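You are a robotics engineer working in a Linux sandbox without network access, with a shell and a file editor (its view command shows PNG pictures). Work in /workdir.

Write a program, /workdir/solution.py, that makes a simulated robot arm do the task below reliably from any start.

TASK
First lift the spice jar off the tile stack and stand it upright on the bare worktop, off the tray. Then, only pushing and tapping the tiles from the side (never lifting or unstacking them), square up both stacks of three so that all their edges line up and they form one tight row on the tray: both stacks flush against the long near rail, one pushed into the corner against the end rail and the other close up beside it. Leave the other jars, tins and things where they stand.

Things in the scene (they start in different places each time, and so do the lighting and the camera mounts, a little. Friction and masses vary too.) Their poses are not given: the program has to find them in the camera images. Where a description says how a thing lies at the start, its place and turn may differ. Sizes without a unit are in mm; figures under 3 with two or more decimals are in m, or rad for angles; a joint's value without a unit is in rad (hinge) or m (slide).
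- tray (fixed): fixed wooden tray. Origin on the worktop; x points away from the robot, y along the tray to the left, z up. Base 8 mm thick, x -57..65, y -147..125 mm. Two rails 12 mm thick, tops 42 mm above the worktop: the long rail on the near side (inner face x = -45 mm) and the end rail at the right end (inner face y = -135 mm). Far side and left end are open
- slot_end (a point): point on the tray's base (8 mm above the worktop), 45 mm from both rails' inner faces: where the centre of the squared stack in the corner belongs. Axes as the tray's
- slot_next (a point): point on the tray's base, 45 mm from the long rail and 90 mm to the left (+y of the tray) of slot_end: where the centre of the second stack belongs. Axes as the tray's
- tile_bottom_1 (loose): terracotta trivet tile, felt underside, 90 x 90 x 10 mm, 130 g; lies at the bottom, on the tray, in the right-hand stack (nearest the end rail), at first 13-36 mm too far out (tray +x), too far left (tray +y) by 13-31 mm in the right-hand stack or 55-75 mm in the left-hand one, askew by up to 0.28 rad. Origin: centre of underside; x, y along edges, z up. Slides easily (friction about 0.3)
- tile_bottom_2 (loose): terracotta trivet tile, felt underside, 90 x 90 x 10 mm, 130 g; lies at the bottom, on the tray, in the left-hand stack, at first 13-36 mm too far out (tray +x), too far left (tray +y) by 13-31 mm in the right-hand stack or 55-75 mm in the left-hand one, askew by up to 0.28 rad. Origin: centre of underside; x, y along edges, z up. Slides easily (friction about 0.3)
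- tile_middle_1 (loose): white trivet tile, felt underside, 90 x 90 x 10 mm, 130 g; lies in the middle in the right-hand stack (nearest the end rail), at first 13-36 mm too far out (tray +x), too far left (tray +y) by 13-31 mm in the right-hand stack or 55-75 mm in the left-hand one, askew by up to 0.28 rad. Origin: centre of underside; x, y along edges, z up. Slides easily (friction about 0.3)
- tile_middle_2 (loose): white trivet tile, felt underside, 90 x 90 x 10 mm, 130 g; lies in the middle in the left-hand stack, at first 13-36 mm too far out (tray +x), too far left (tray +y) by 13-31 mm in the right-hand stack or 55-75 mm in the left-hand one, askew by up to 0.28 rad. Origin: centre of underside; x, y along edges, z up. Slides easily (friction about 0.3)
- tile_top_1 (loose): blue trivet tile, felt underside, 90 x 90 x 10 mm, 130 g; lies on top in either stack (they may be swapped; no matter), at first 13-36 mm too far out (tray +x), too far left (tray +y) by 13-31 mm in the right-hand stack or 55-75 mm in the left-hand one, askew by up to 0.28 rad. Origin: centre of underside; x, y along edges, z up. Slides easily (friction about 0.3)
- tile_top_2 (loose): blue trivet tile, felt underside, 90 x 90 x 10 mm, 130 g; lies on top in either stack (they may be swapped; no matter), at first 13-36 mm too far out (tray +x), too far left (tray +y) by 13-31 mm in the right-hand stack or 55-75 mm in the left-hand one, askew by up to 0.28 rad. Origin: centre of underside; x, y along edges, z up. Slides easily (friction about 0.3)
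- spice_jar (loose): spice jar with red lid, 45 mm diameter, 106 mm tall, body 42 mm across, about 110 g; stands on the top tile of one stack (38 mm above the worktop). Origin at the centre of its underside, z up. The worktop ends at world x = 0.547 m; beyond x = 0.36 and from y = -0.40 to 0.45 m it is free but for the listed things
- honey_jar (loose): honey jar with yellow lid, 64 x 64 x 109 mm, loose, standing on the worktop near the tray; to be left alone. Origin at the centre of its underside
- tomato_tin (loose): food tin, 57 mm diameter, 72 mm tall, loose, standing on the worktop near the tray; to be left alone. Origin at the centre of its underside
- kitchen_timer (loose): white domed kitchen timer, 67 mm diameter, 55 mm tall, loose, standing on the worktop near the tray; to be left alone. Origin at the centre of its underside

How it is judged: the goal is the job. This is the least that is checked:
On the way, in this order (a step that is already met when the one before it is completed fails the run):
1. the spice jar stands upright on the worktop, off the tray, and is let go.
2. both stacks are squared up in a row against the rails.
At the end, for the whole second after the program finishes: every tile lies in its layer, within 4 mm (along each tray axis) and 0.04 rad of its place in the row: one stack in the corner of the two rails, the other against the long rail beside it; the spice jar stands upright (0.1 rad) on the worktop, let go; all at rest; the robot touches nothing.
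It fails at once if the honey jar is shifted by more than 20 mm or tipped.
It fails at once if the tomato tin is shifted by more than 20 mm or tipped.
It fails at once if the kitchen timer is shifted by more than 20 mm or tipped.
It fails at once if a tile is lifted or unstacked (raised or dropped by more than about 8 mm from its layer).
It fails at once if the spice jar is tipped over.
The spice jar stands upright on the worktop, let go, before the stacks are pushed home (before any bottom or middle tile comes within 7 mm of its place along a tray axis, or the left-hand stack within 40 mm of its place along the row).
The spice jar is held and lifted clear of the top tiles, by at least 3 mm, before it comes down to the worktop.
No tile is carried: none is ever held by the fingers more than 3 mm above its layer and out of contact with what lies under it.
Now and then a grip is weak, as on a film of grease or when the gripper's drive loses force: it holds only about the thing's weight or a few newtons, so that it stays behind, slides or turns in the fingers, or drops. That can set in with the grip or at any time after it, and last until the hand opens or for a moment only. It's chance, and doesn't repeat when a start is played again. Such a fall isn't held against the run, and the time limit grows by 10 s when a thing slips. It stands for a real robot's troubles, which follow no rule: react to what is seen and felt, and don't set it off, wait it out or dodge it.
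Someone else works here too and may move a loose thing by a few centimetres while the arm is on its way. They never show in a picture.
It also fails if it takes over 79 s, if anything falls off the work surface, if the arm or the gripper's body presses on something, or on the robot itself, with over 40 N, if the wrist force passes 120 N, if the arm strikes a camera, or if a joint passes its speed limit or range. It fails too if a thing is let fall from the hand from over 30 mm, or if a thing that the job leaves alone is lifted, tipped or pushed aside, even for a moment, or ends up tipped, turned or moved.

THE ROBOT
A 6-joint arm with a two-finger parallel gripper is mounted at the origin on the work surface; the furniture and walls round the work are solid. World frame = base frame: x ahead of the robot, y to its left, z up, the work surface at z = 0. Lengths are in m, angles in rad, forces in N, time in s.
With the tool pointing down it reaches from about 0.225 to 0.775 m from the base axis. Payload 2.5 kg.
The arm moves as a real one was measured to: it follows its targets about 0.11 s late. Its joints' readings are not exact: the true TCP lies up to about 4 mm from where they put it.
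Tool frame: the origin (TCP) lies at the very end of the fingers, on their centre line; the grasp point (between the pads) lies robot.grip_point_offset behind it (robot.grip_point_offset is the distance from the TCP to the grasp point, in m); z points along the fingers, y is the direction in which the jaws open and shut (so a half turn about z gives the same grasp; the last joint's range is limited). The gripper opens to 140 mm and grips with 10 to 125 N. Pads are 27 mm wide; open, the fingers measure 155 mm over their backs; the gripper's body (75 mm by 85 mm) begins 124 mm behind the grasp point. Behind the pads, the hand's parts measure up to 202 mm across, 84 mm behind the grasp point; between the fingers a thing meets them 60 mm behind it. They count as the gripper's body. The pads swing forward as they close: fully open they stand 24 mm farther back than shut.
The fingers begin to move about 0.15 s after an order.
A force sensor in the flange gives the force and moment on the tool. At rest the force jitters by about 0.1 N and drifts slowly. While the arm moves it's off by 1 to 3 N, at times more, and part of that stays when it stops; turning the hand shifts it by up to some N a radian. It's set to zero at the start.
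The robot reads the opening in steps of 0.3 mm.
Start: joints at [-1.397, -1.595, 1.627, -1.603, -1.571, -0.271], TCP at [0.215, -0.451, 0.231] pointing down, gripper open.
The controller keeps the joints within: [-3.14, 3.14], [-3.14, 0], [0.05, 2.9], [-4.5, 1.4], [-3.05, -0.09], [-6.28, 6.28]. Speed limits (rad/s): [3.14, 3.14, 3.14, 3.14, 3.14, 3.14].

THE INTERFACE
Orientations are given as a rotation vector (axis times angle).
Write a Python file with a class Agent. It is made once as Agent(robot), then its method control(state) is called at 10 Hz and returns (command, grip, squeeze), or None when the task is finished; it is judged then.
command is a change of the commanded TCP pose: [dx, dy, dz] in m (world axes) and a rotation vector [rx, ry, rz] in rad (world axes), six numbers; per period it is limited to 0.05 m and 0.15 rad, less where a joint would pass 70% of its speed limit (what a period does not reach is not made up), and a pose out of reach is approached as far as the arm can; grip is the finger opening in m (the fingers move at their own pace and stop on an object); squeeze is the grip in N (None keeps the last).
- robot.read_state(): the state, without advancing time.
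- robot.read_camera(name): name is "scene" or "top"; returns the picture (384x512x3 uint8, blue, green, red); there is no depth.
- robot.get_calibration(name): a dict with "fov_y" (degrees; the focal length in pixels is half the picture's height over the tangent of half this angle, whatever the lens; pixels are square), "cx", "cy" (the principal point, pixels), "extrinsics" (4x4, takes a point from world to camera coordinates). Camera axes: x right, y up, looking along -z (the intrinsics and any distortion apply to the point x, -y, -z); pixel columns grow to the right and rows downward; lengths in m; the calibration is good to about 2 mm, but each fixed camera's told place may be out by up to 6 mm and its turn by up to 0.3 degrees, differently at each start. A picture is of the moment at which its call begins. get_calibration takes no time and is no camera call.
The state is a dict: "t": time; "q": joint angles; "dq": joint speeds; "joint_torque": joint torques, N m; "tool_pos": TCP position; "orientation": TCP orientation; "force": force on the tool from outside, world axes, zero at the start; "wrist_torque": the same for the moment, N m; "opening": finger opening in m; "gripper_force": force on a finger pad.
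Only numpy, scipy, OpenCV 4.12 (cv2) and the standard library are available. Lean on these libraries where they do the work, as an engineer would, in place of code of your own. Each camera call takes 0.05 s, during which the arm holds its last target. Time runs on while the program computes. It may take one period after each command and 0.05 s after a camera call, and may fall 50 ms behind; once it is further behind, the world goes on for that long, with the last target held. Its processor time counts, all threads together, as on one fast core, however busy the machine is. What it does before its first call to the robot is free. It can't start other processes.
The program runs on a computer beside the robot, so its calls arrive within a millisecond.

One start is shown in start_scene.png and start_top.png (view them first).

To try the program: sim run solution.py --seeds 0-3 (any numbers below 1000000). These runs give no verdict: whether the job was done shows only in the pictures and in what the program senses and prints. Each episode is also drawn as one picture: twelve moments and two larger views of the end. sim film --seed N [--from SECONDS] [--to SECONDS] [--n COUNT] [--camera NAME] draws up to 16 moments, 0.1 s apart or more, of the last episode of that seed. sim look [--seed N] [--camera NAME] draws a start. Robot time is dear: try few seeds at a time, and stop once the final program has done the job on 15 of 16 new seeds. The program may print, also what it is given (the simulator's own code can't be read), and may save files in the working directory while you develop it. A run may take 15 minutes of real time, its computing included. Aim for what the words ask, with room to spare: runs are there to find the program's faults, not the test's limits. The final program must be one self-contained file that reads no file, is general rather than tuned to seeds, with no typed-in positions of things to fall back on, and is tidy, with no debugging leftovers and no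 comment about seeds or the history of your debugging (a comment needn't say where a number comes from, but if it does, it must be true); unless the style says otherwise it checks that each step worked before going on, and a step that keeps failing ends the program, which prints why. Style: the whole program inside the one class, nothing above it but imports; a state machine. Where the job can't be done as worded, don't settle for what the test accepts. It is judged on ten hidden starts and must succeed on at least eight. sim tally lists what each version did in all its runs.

View /workdir/start_scene.png

View /workdir/start_top.png

```bash
cd /workdir; ls -la; sim --help; nproc; python3 -V
```

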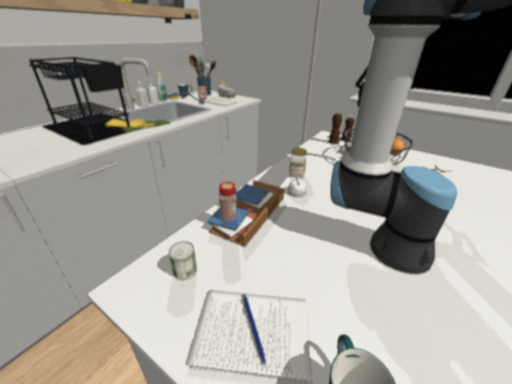

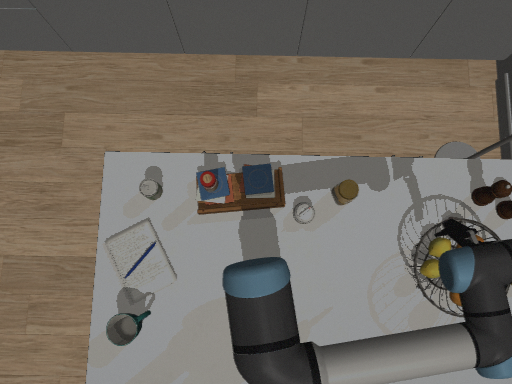

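```text
total 544
drwxr-xr-x  3 agent agent   4096 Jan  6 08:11 .
drwxr-xr-x 23 root  root    4096 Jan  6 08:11 ..
drwxr-xr-x  2 agent agent   4096 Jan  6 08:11 pics
-rw-r--r--  1 agent agent 266595 Jan  1  1970 start_scene.png
-rw-r--r--  1 agent agent 274360 Jan  1  1970 start_top.png
usage: sim [-h] {run,look,film,tally} ...

positional arguments:
  {run,look,film,tally}

options:
  -h, --help            show this help message and exit
4
Python 3.13.15
```

```bash
cd /workdir; sim run --help; sim look --help; sim film --help; sim tally; ls pics
cat > probe.py <<'E'
import numpy as np, cv2, pickle, time
class Agent:
    def __init__(s, robot):
        s.r=robot
        print([a for a in dir(robot) if not a.startswith('_')], robot.grip_point_offset)
        s.n=0
    def control(s, st):
        print(st)
        d={}
        for c in ('scene','top'):
            k=s.r.get_calibration(c); print(c,k)
            d[c]=(k,[s.r.read_camera(c) for i in range(3)])
        pickle.dump(d,open('data/start_%d.pkl'%int(time.time()*1000),'wb'))
        return None
E
mkdir -p data; sim run probe.py --seeds 0; ls data pics
```

```text
usage: sim run [-h] [--seeds SEEDS] [--film] program

positional arguments:
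  program

options:
  -h, --help     show this help message and exit
  --seeds SEEDS
  --film
usage: sim look [-h] [--seed SEED] [--camera CAMERA]

options:
  -h, --help       show this help message and exit
  --seed SEED
  --camera CAMERA
usage: sim film [-h] [--seed SEED] [--from START] [--to STOP] [--n N]
                [--camera CAMERA]

options:
  -h, --help       show this help message and exit
  --seed SEED
  --from START
  --to STOP
  --n N
  --camera CAMERA
no runs yet
seed 0: ran (1.6 s)
  peaks (forces smoothed over 0.04 s; joint_speed as a share of its limit): {'wrist_N': 0.02, 'joint_speed': 0.0}
  printed:
    ['IKError', 'get_calibration', 'grip_point_offset', 'read_camera', 'read_state'] 0.0188
    {'t': 0.0, 'q': array([-1.397304, -1.5945  ,  1.6272  , -1.6035  , -1.5708  , -0.271308]), 'dq': array([ 8.23636316e-04, -6.64892011e-05, -7.59292915e-04, -2.54838488e-04,
           -3.82578611e-04,  3.36083247e-05]), 'joint_torque': array([ 5.26859408e-03, -2.23434394e+01, -2.37259985e+01, -2.65809159e+00,
           -1.73338472e-03,  2.66593168e-03]), 'tool_pos': array([ 0.21514299, -0.45135568,  0.23119886]), 'orientation': array([ 2.65671112e+00, -1.67674024e+00, -3.98918923e-07]), 'force': array([0., 0., 0.]), 'wrist_torque': array([-4.73592192e-05, -6.66359344e-04,  4.03087697e-04]), 'gripper_force': 0.0, 'opening': 0.140007}
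    scene {'fov_y': 73.83857252479532, 'cx': 256.54539627267, 'cy': 184.0863880956842, 'extrinsics': array([[-0.86224489, -0.50600379, -0.02222431,  0.35627502],
           [ 0.24110837, -0.44865275,  0.8605681 , -0.1361492 ],
           [-0.44542172,  0.73666198,  0.50885029, -0.69268153],
           [ 0.        ,  0.        ,  0.        ,  1.        ]])}
    top {'fov_y': 47.007201270285314, 'cx': 257.6547649864901, 'cy': 187.4783576346833, 'extrinsics': array([[ 0.00260946, -0.99999418,  0.00219561,  0.04350052],
           [ 0.98637169,  0.0029351 ,  0.16450617, -0.43967798],
           [-0.16451166,  0.00173642,  0.98637361, -1.31085793],
           [ 0.        ,  0.        ,  0.        ,  1.        ]])}
1 run
data:
start_1799223203943.pkl

pics:
```

```bash
cd /workdir; for s in 1 2 3 4 5 6; do sim look --seed $s --camera top; sim look --seed $s --camera scene; done; ls . pics
python3 -c "
import pickle,glob,cv2,numpy as np
d=pickle.load(open(glob.glob('data/*')[0],'rb'))
for c in d:
    k,im=d[c]; E=k['extrinsics']; print(np.linalg.inv(E)[:3,3], np.std(im[0].astype(float)-im[1]))
a=cv2.resize(d['top'][1][0][140:240,170:320],None,fx=7,fy=7,interpolation=cv2.INTER_CUBIC)
b=cv2.resize(d['scene'][1][0][160:260,170:320],None,fx=7,fy=7,interpolation=cv2.INTER_CUBIC)
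cv2.imwrite('z.png',np.vstack([a,b]))
"
```

View /workdir/z.png

```text
picture: /workdir/pics/look_1.png
picture: /workdir/pics/look_2.png
picture: /workdir/pics/look_3.png
picture: /workdir/pics/look_4.png
picture: /workdir/pics/look_5.png
picture: /workdir/pics/look_6.png
picture: /workdir/pics/look_7.png
picture: /workdir/pics/look_8.png
picture: /workdir/pics/look_9.png
picture: /workdir/pics/look_10.png
picture: /workdir/pics/look_11.png
picture: /workdir/pics/look_12.png
.:
data
pics
probe.py
start_scene.png
start_top.png

pics:
look_1.png
look_10.png
look_11.png
look_12.png
look_2.png
look_3.png
look_4.png
look_5.png
look_6.png
look_7.png
look_8.png
look_9.png
[0.03148763 0.62946494 0.47755482] 1.5588639047388342
[0.21792098 0.04706697 1.3652299 ] 1.9495727876795907
```

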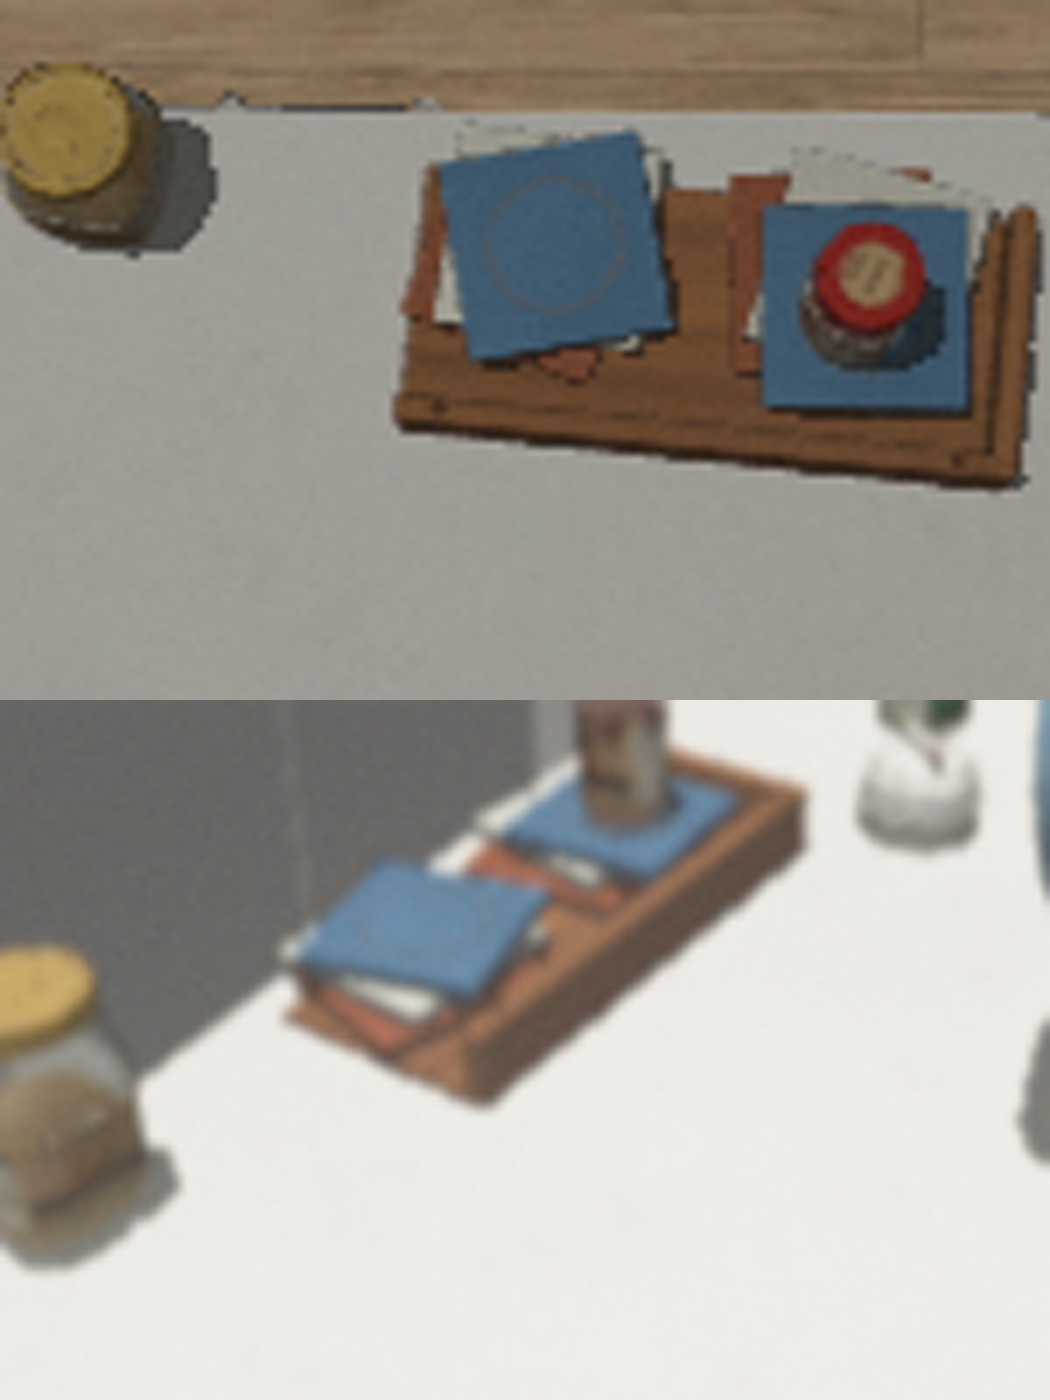

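```bash
cd /workdir; python3 -c "
import cv2,numpy as np
ims=[cv2.imread(f'pics/look_{i}.png') for i in range(1,13)]
print(ims[0].shape)
cv2.imwrite('z.png',np.vstack([np.hstack(ims[i:i+4]) for i in (0,4,8)]))
t=[cv2.resize(ims[i][120:270,100:400],None,fx=3,fy=3,interpolation=cv2.INTER_CUBIC) for i in range(0,12,2)]
cv2.imwrite('z2.png',np.vstack([np.hstack(t[i:i+2]) for i in (0,2,4)]))
"
```

View /workdir/z.png

View /workdir/z2.png

```text
(384, 512, 3)
```

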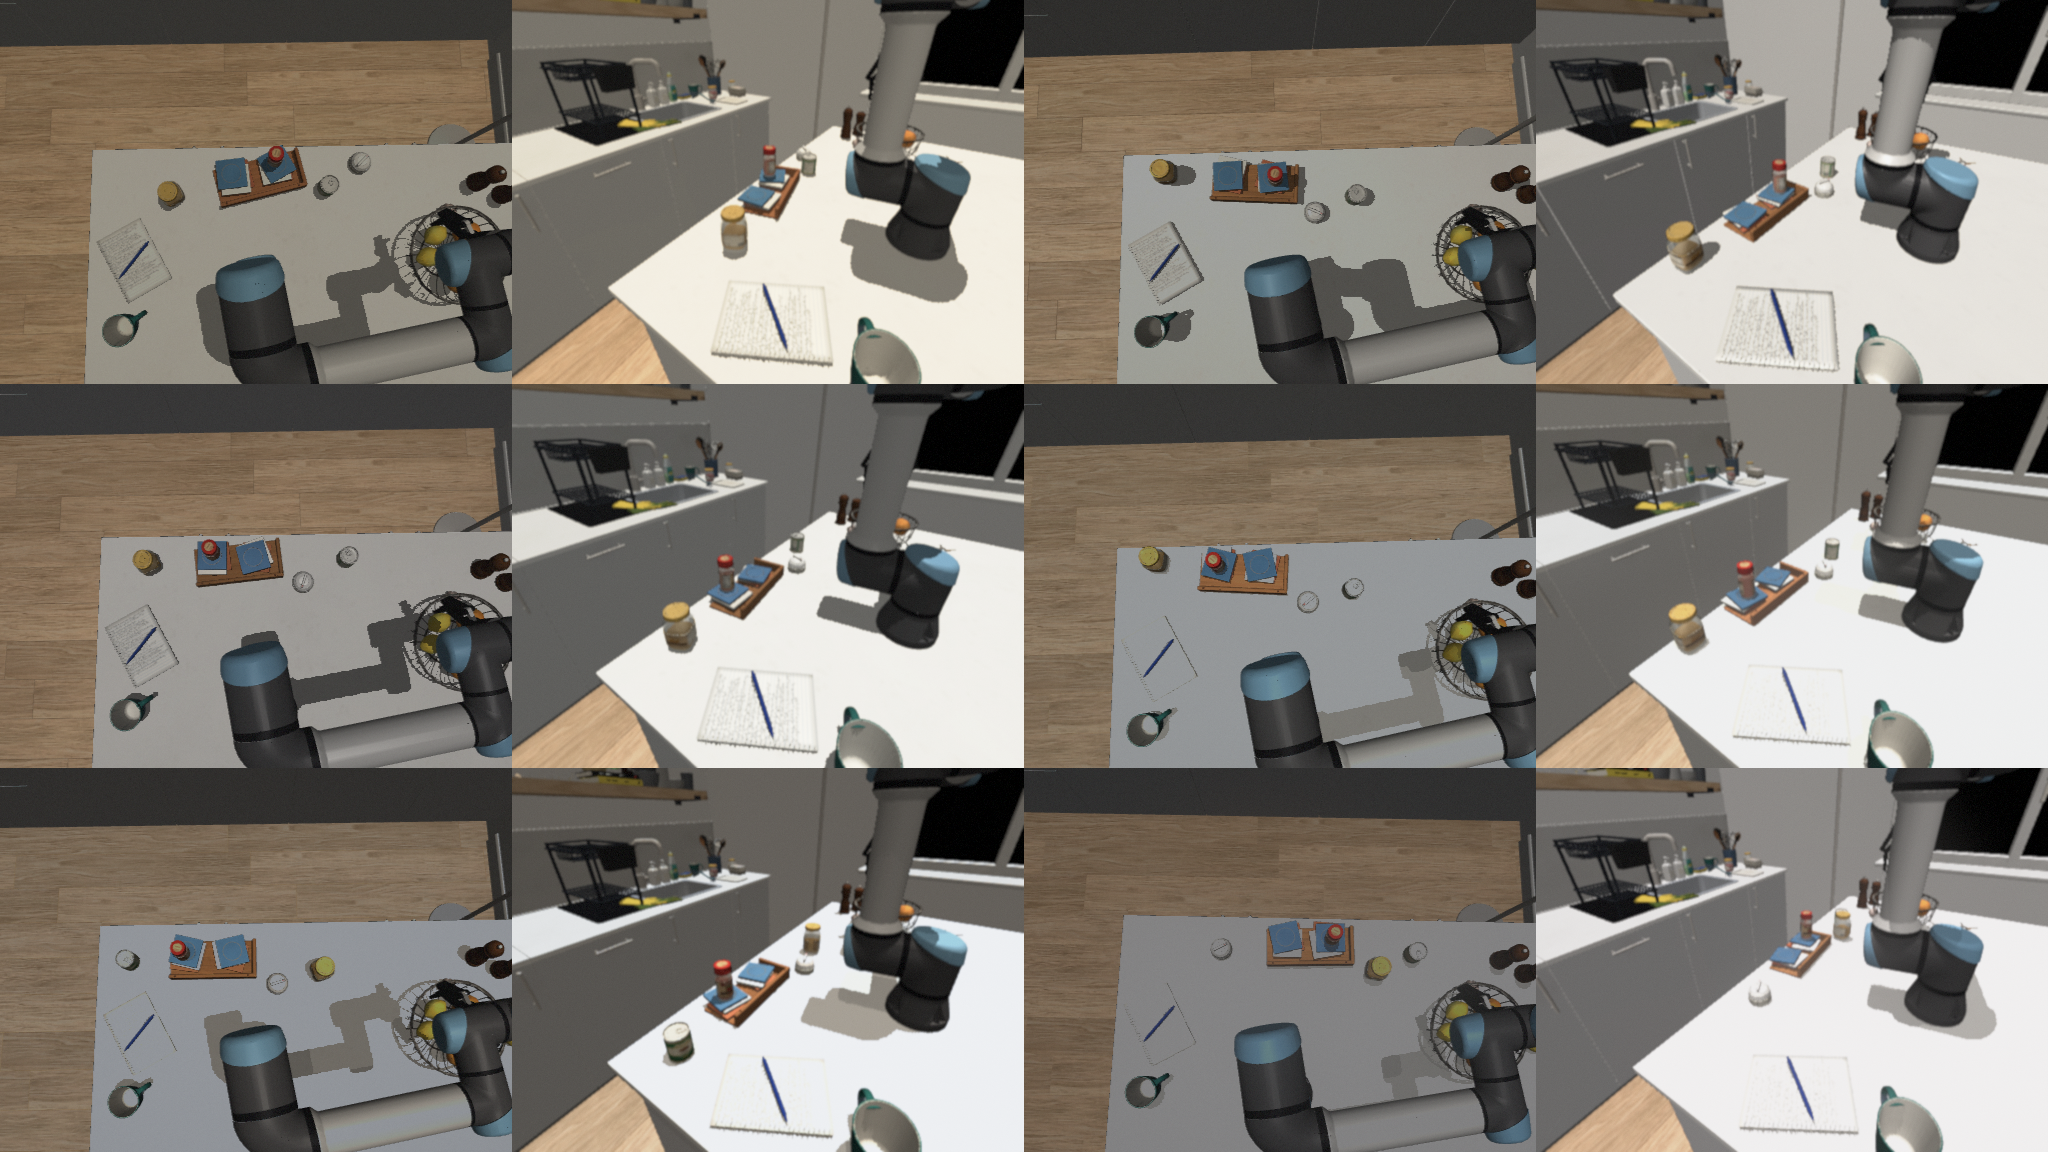

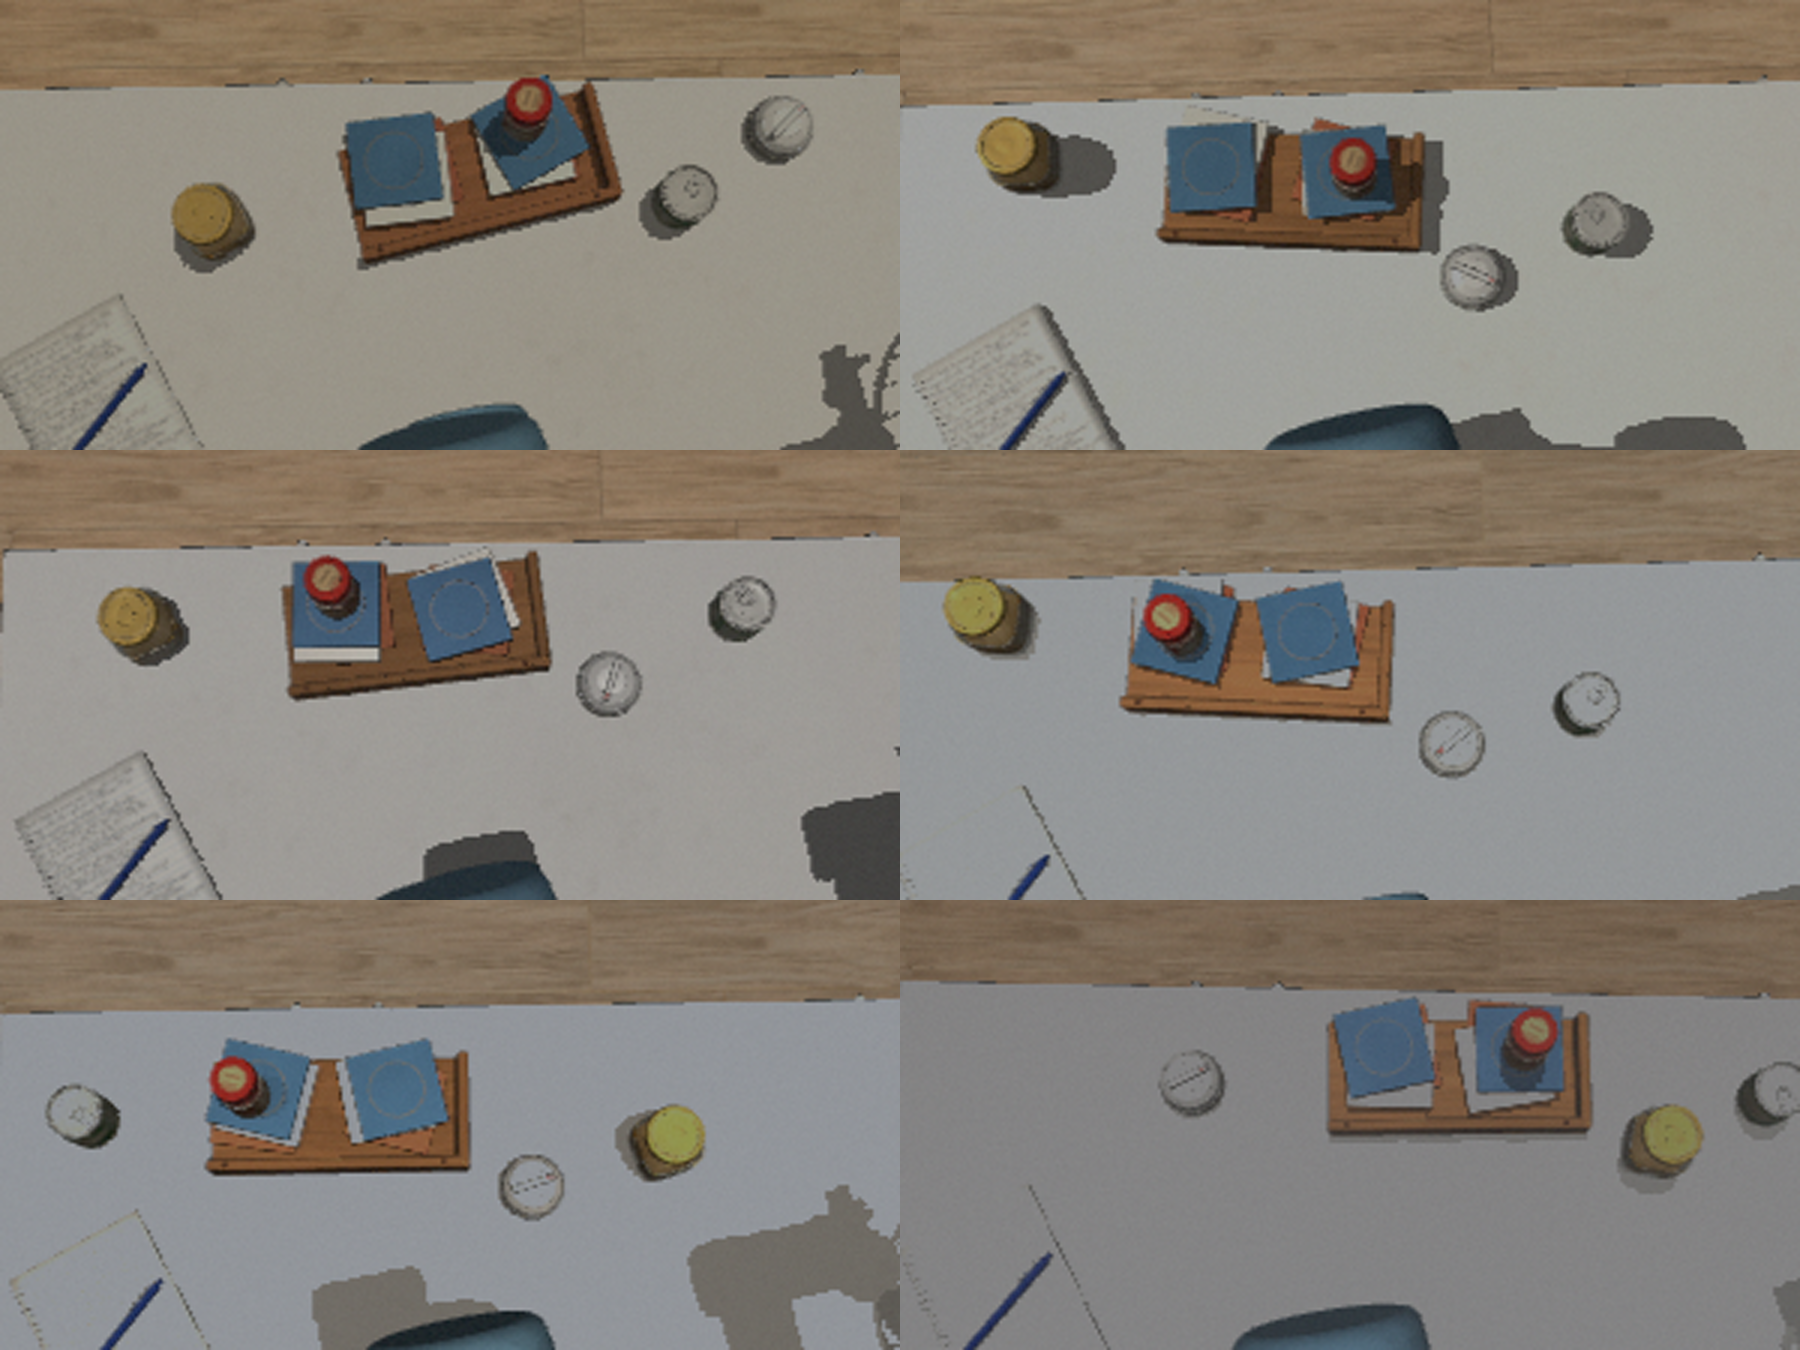

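```bash
cd /workdir; rm data/*; cat > probe.py <<'E'
import numpy as np, cv2, pickle, time
class Agent:
    def __init__(s, robot):
        s.r=robot
    def control(s, st):
        d={}
        for c in ('scene','top'):
            k=s.r.get_calibration(c)
            d[c]=(k,[s.r.read_camera(c) for i in range(2)])
        n='data/start_%d.pkl'%int(d['top'][0]['cx']*1e4)
        print(n)
        pickle.dump(d,open(n,'wb'))
        return None
E
sim run probe.py --seeds 0-11 | grep -E "seed|data"
cat > rect.py <<'E'
import pickle,glob,cv2,numpy as np
def proj(k,P):
    f=192/np.tan(np.radians(k['fov_y'])/2);E=k['extrinsics'];c=P@E[:3,:3].T+E[:3,3]
    return np.stack([k['cx']+f*c[...,0]/-c[...,2],k['cy']+f*c[...,1]/c[...,2]],-1)
out=[]
for fn in sorted(glob.glob('data/start*')):
    d=pickle.load(open(fn,'rb'));k,im=d['top']
    X,Y=np.meshgrid(np.arange(.6,.2,-.00125),np.arange(.45,-.45,-.00125*1.0),indexing='ij')
    uv=proj(k,np.stack([X,Y,0*X],-1)).astype('f')
    r=cv2.remap(im[0],uv[...,0],uv[...,1],cv2.INTER_CUBIC)
    for x in(.547,.36): r[int((.6-x)/.00125),::4]=(0,255,0)
    out.append(r)
cv2.imwrite('z.png',np.vstack([np.hstack(out[i:i+3]) for i in range(0,12,3)]))
E
python3 rect.py
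```

View /workdir/z.png

```text
seed 0: ran (1.5 s)
    data/start_2576547.pkl
seed 1: ran (1.5 s)
    data/start_2576547.pkl
seed 2: ran (1.5 s)
    data/start_2576547.pkl
seed 3: ran (1.5 s)
    data/start_2576547.pkl
seed 4: ran (1.5 s)
    data/start_2576547.pkl
seed 5: ran (1.5 s)
    data/start_2576547.pkl
seed 6: ran (1.5 s)
    data/start_2576547.pkl
seed 7: ran (1.5 s)
    data/start_2576547.pkl
seed 8: ran (1.5 s)
    data/start_2576547.pkl
seed 9: ran (1.5 s)
    data/start_2576547.pkl
seed 10: ran (1.5 s)
    data/start_2576547.pkl
seed 11: ran (1.5 s)
    data/start_2576547.pkl
Traceback (most recent call last):
  File "/workdir/rect.py", line 13, in <module>
    cv2.imwrite('z.png',np.vstack([np.hstack(out[i:i+3]) for i in range(0,12,3)]))
                                   ~~~~~~~~~^^^^^^^^^^^^
ValueError: need at least one array to concatenate
```

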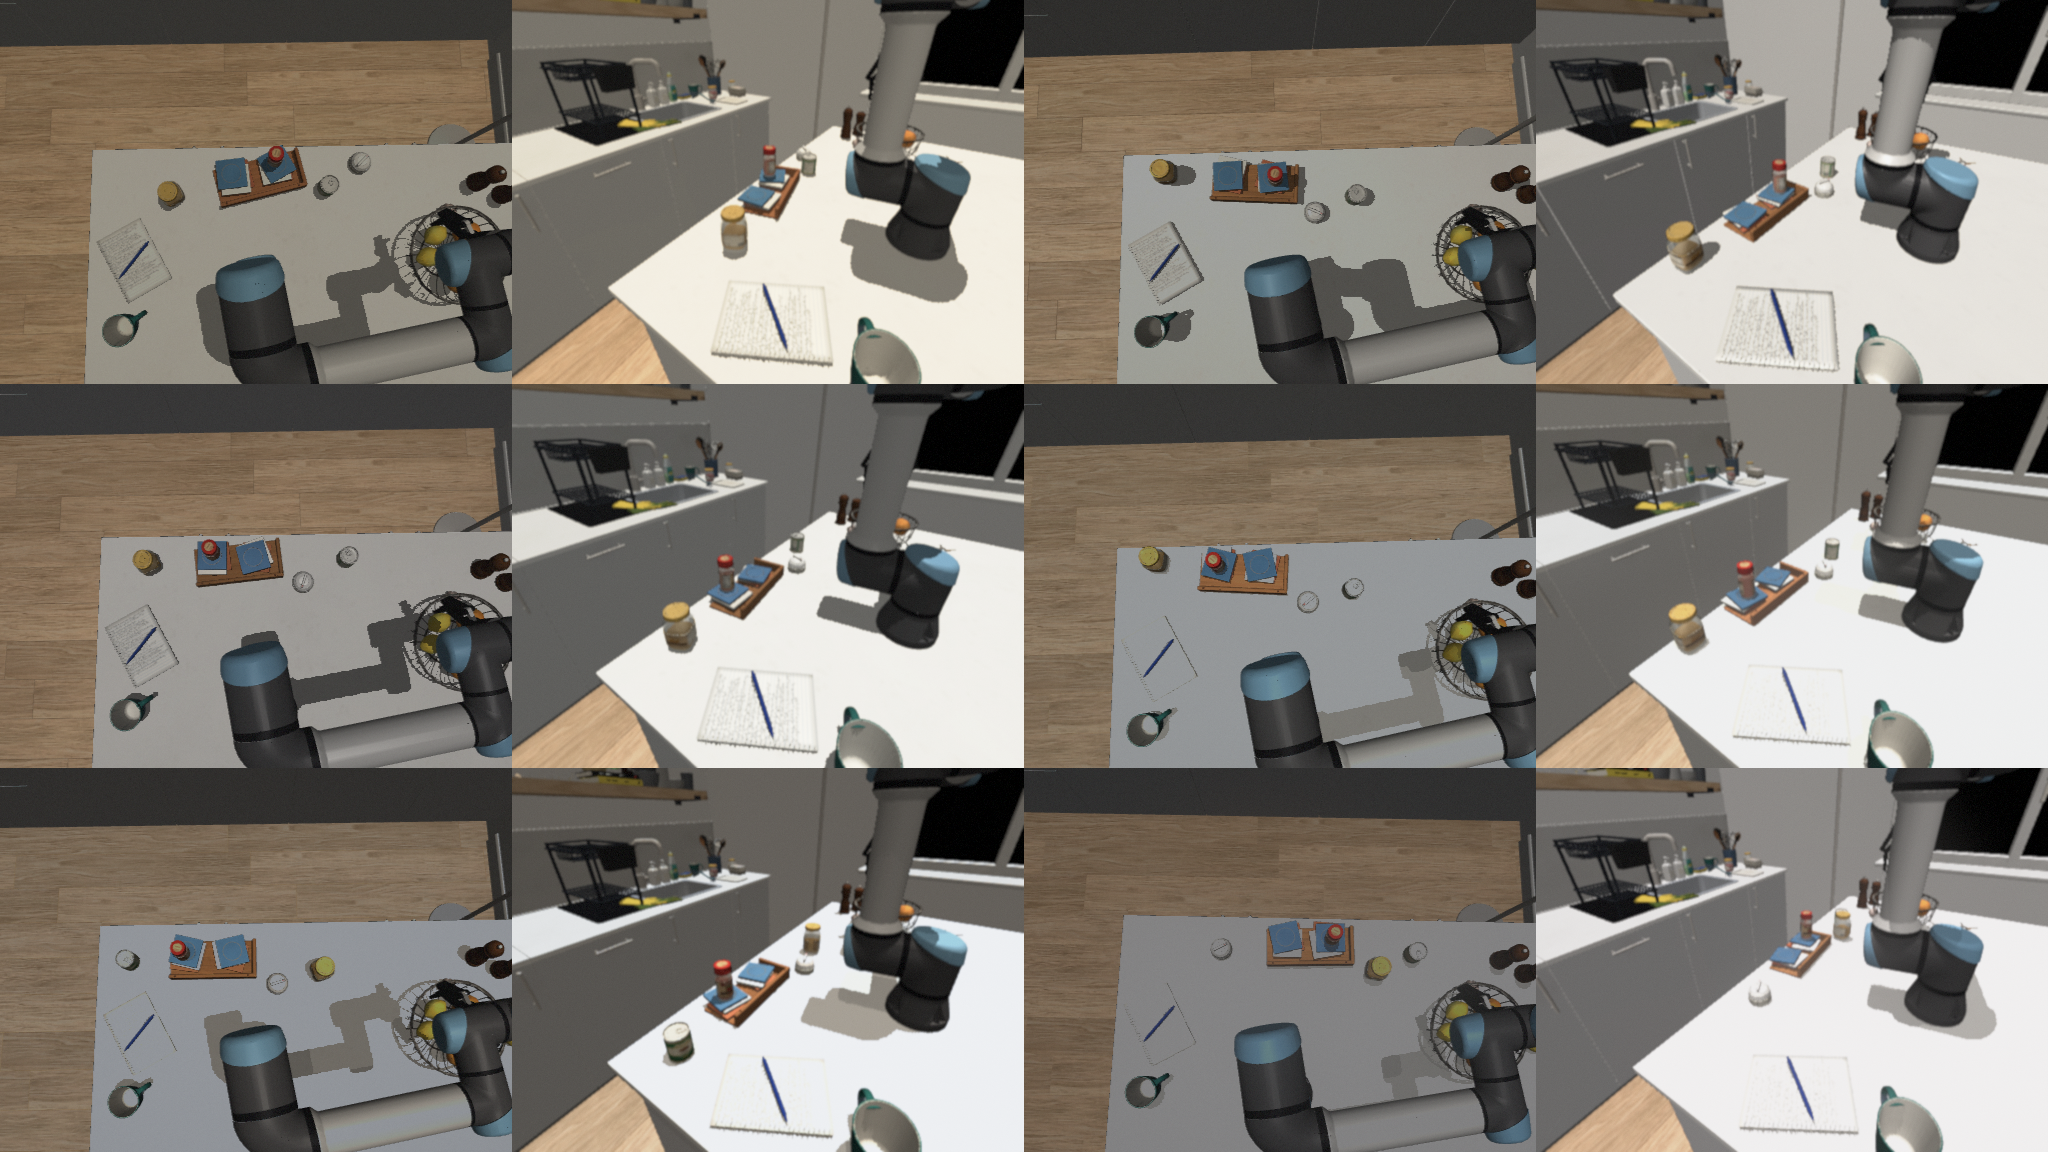

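```bash
cd /workdir; rm data/*; sed -i "s/int(d\['top'\]\[0\]\['cx'\]\*1e4)/int(abs(d['top'][0]['extrinsics'][1,3])*1e6)/" probe.py
sim run probe.py --seeds 0-11 | grep -E "data" | awk '{print $1}' > order.txt; i=0; for f in $(cat order.txt); do mv $f data/start_$(printf %02d $i).pkl; i=$((i+1)); done; python3 rect.py
```

View /workdir/z.png

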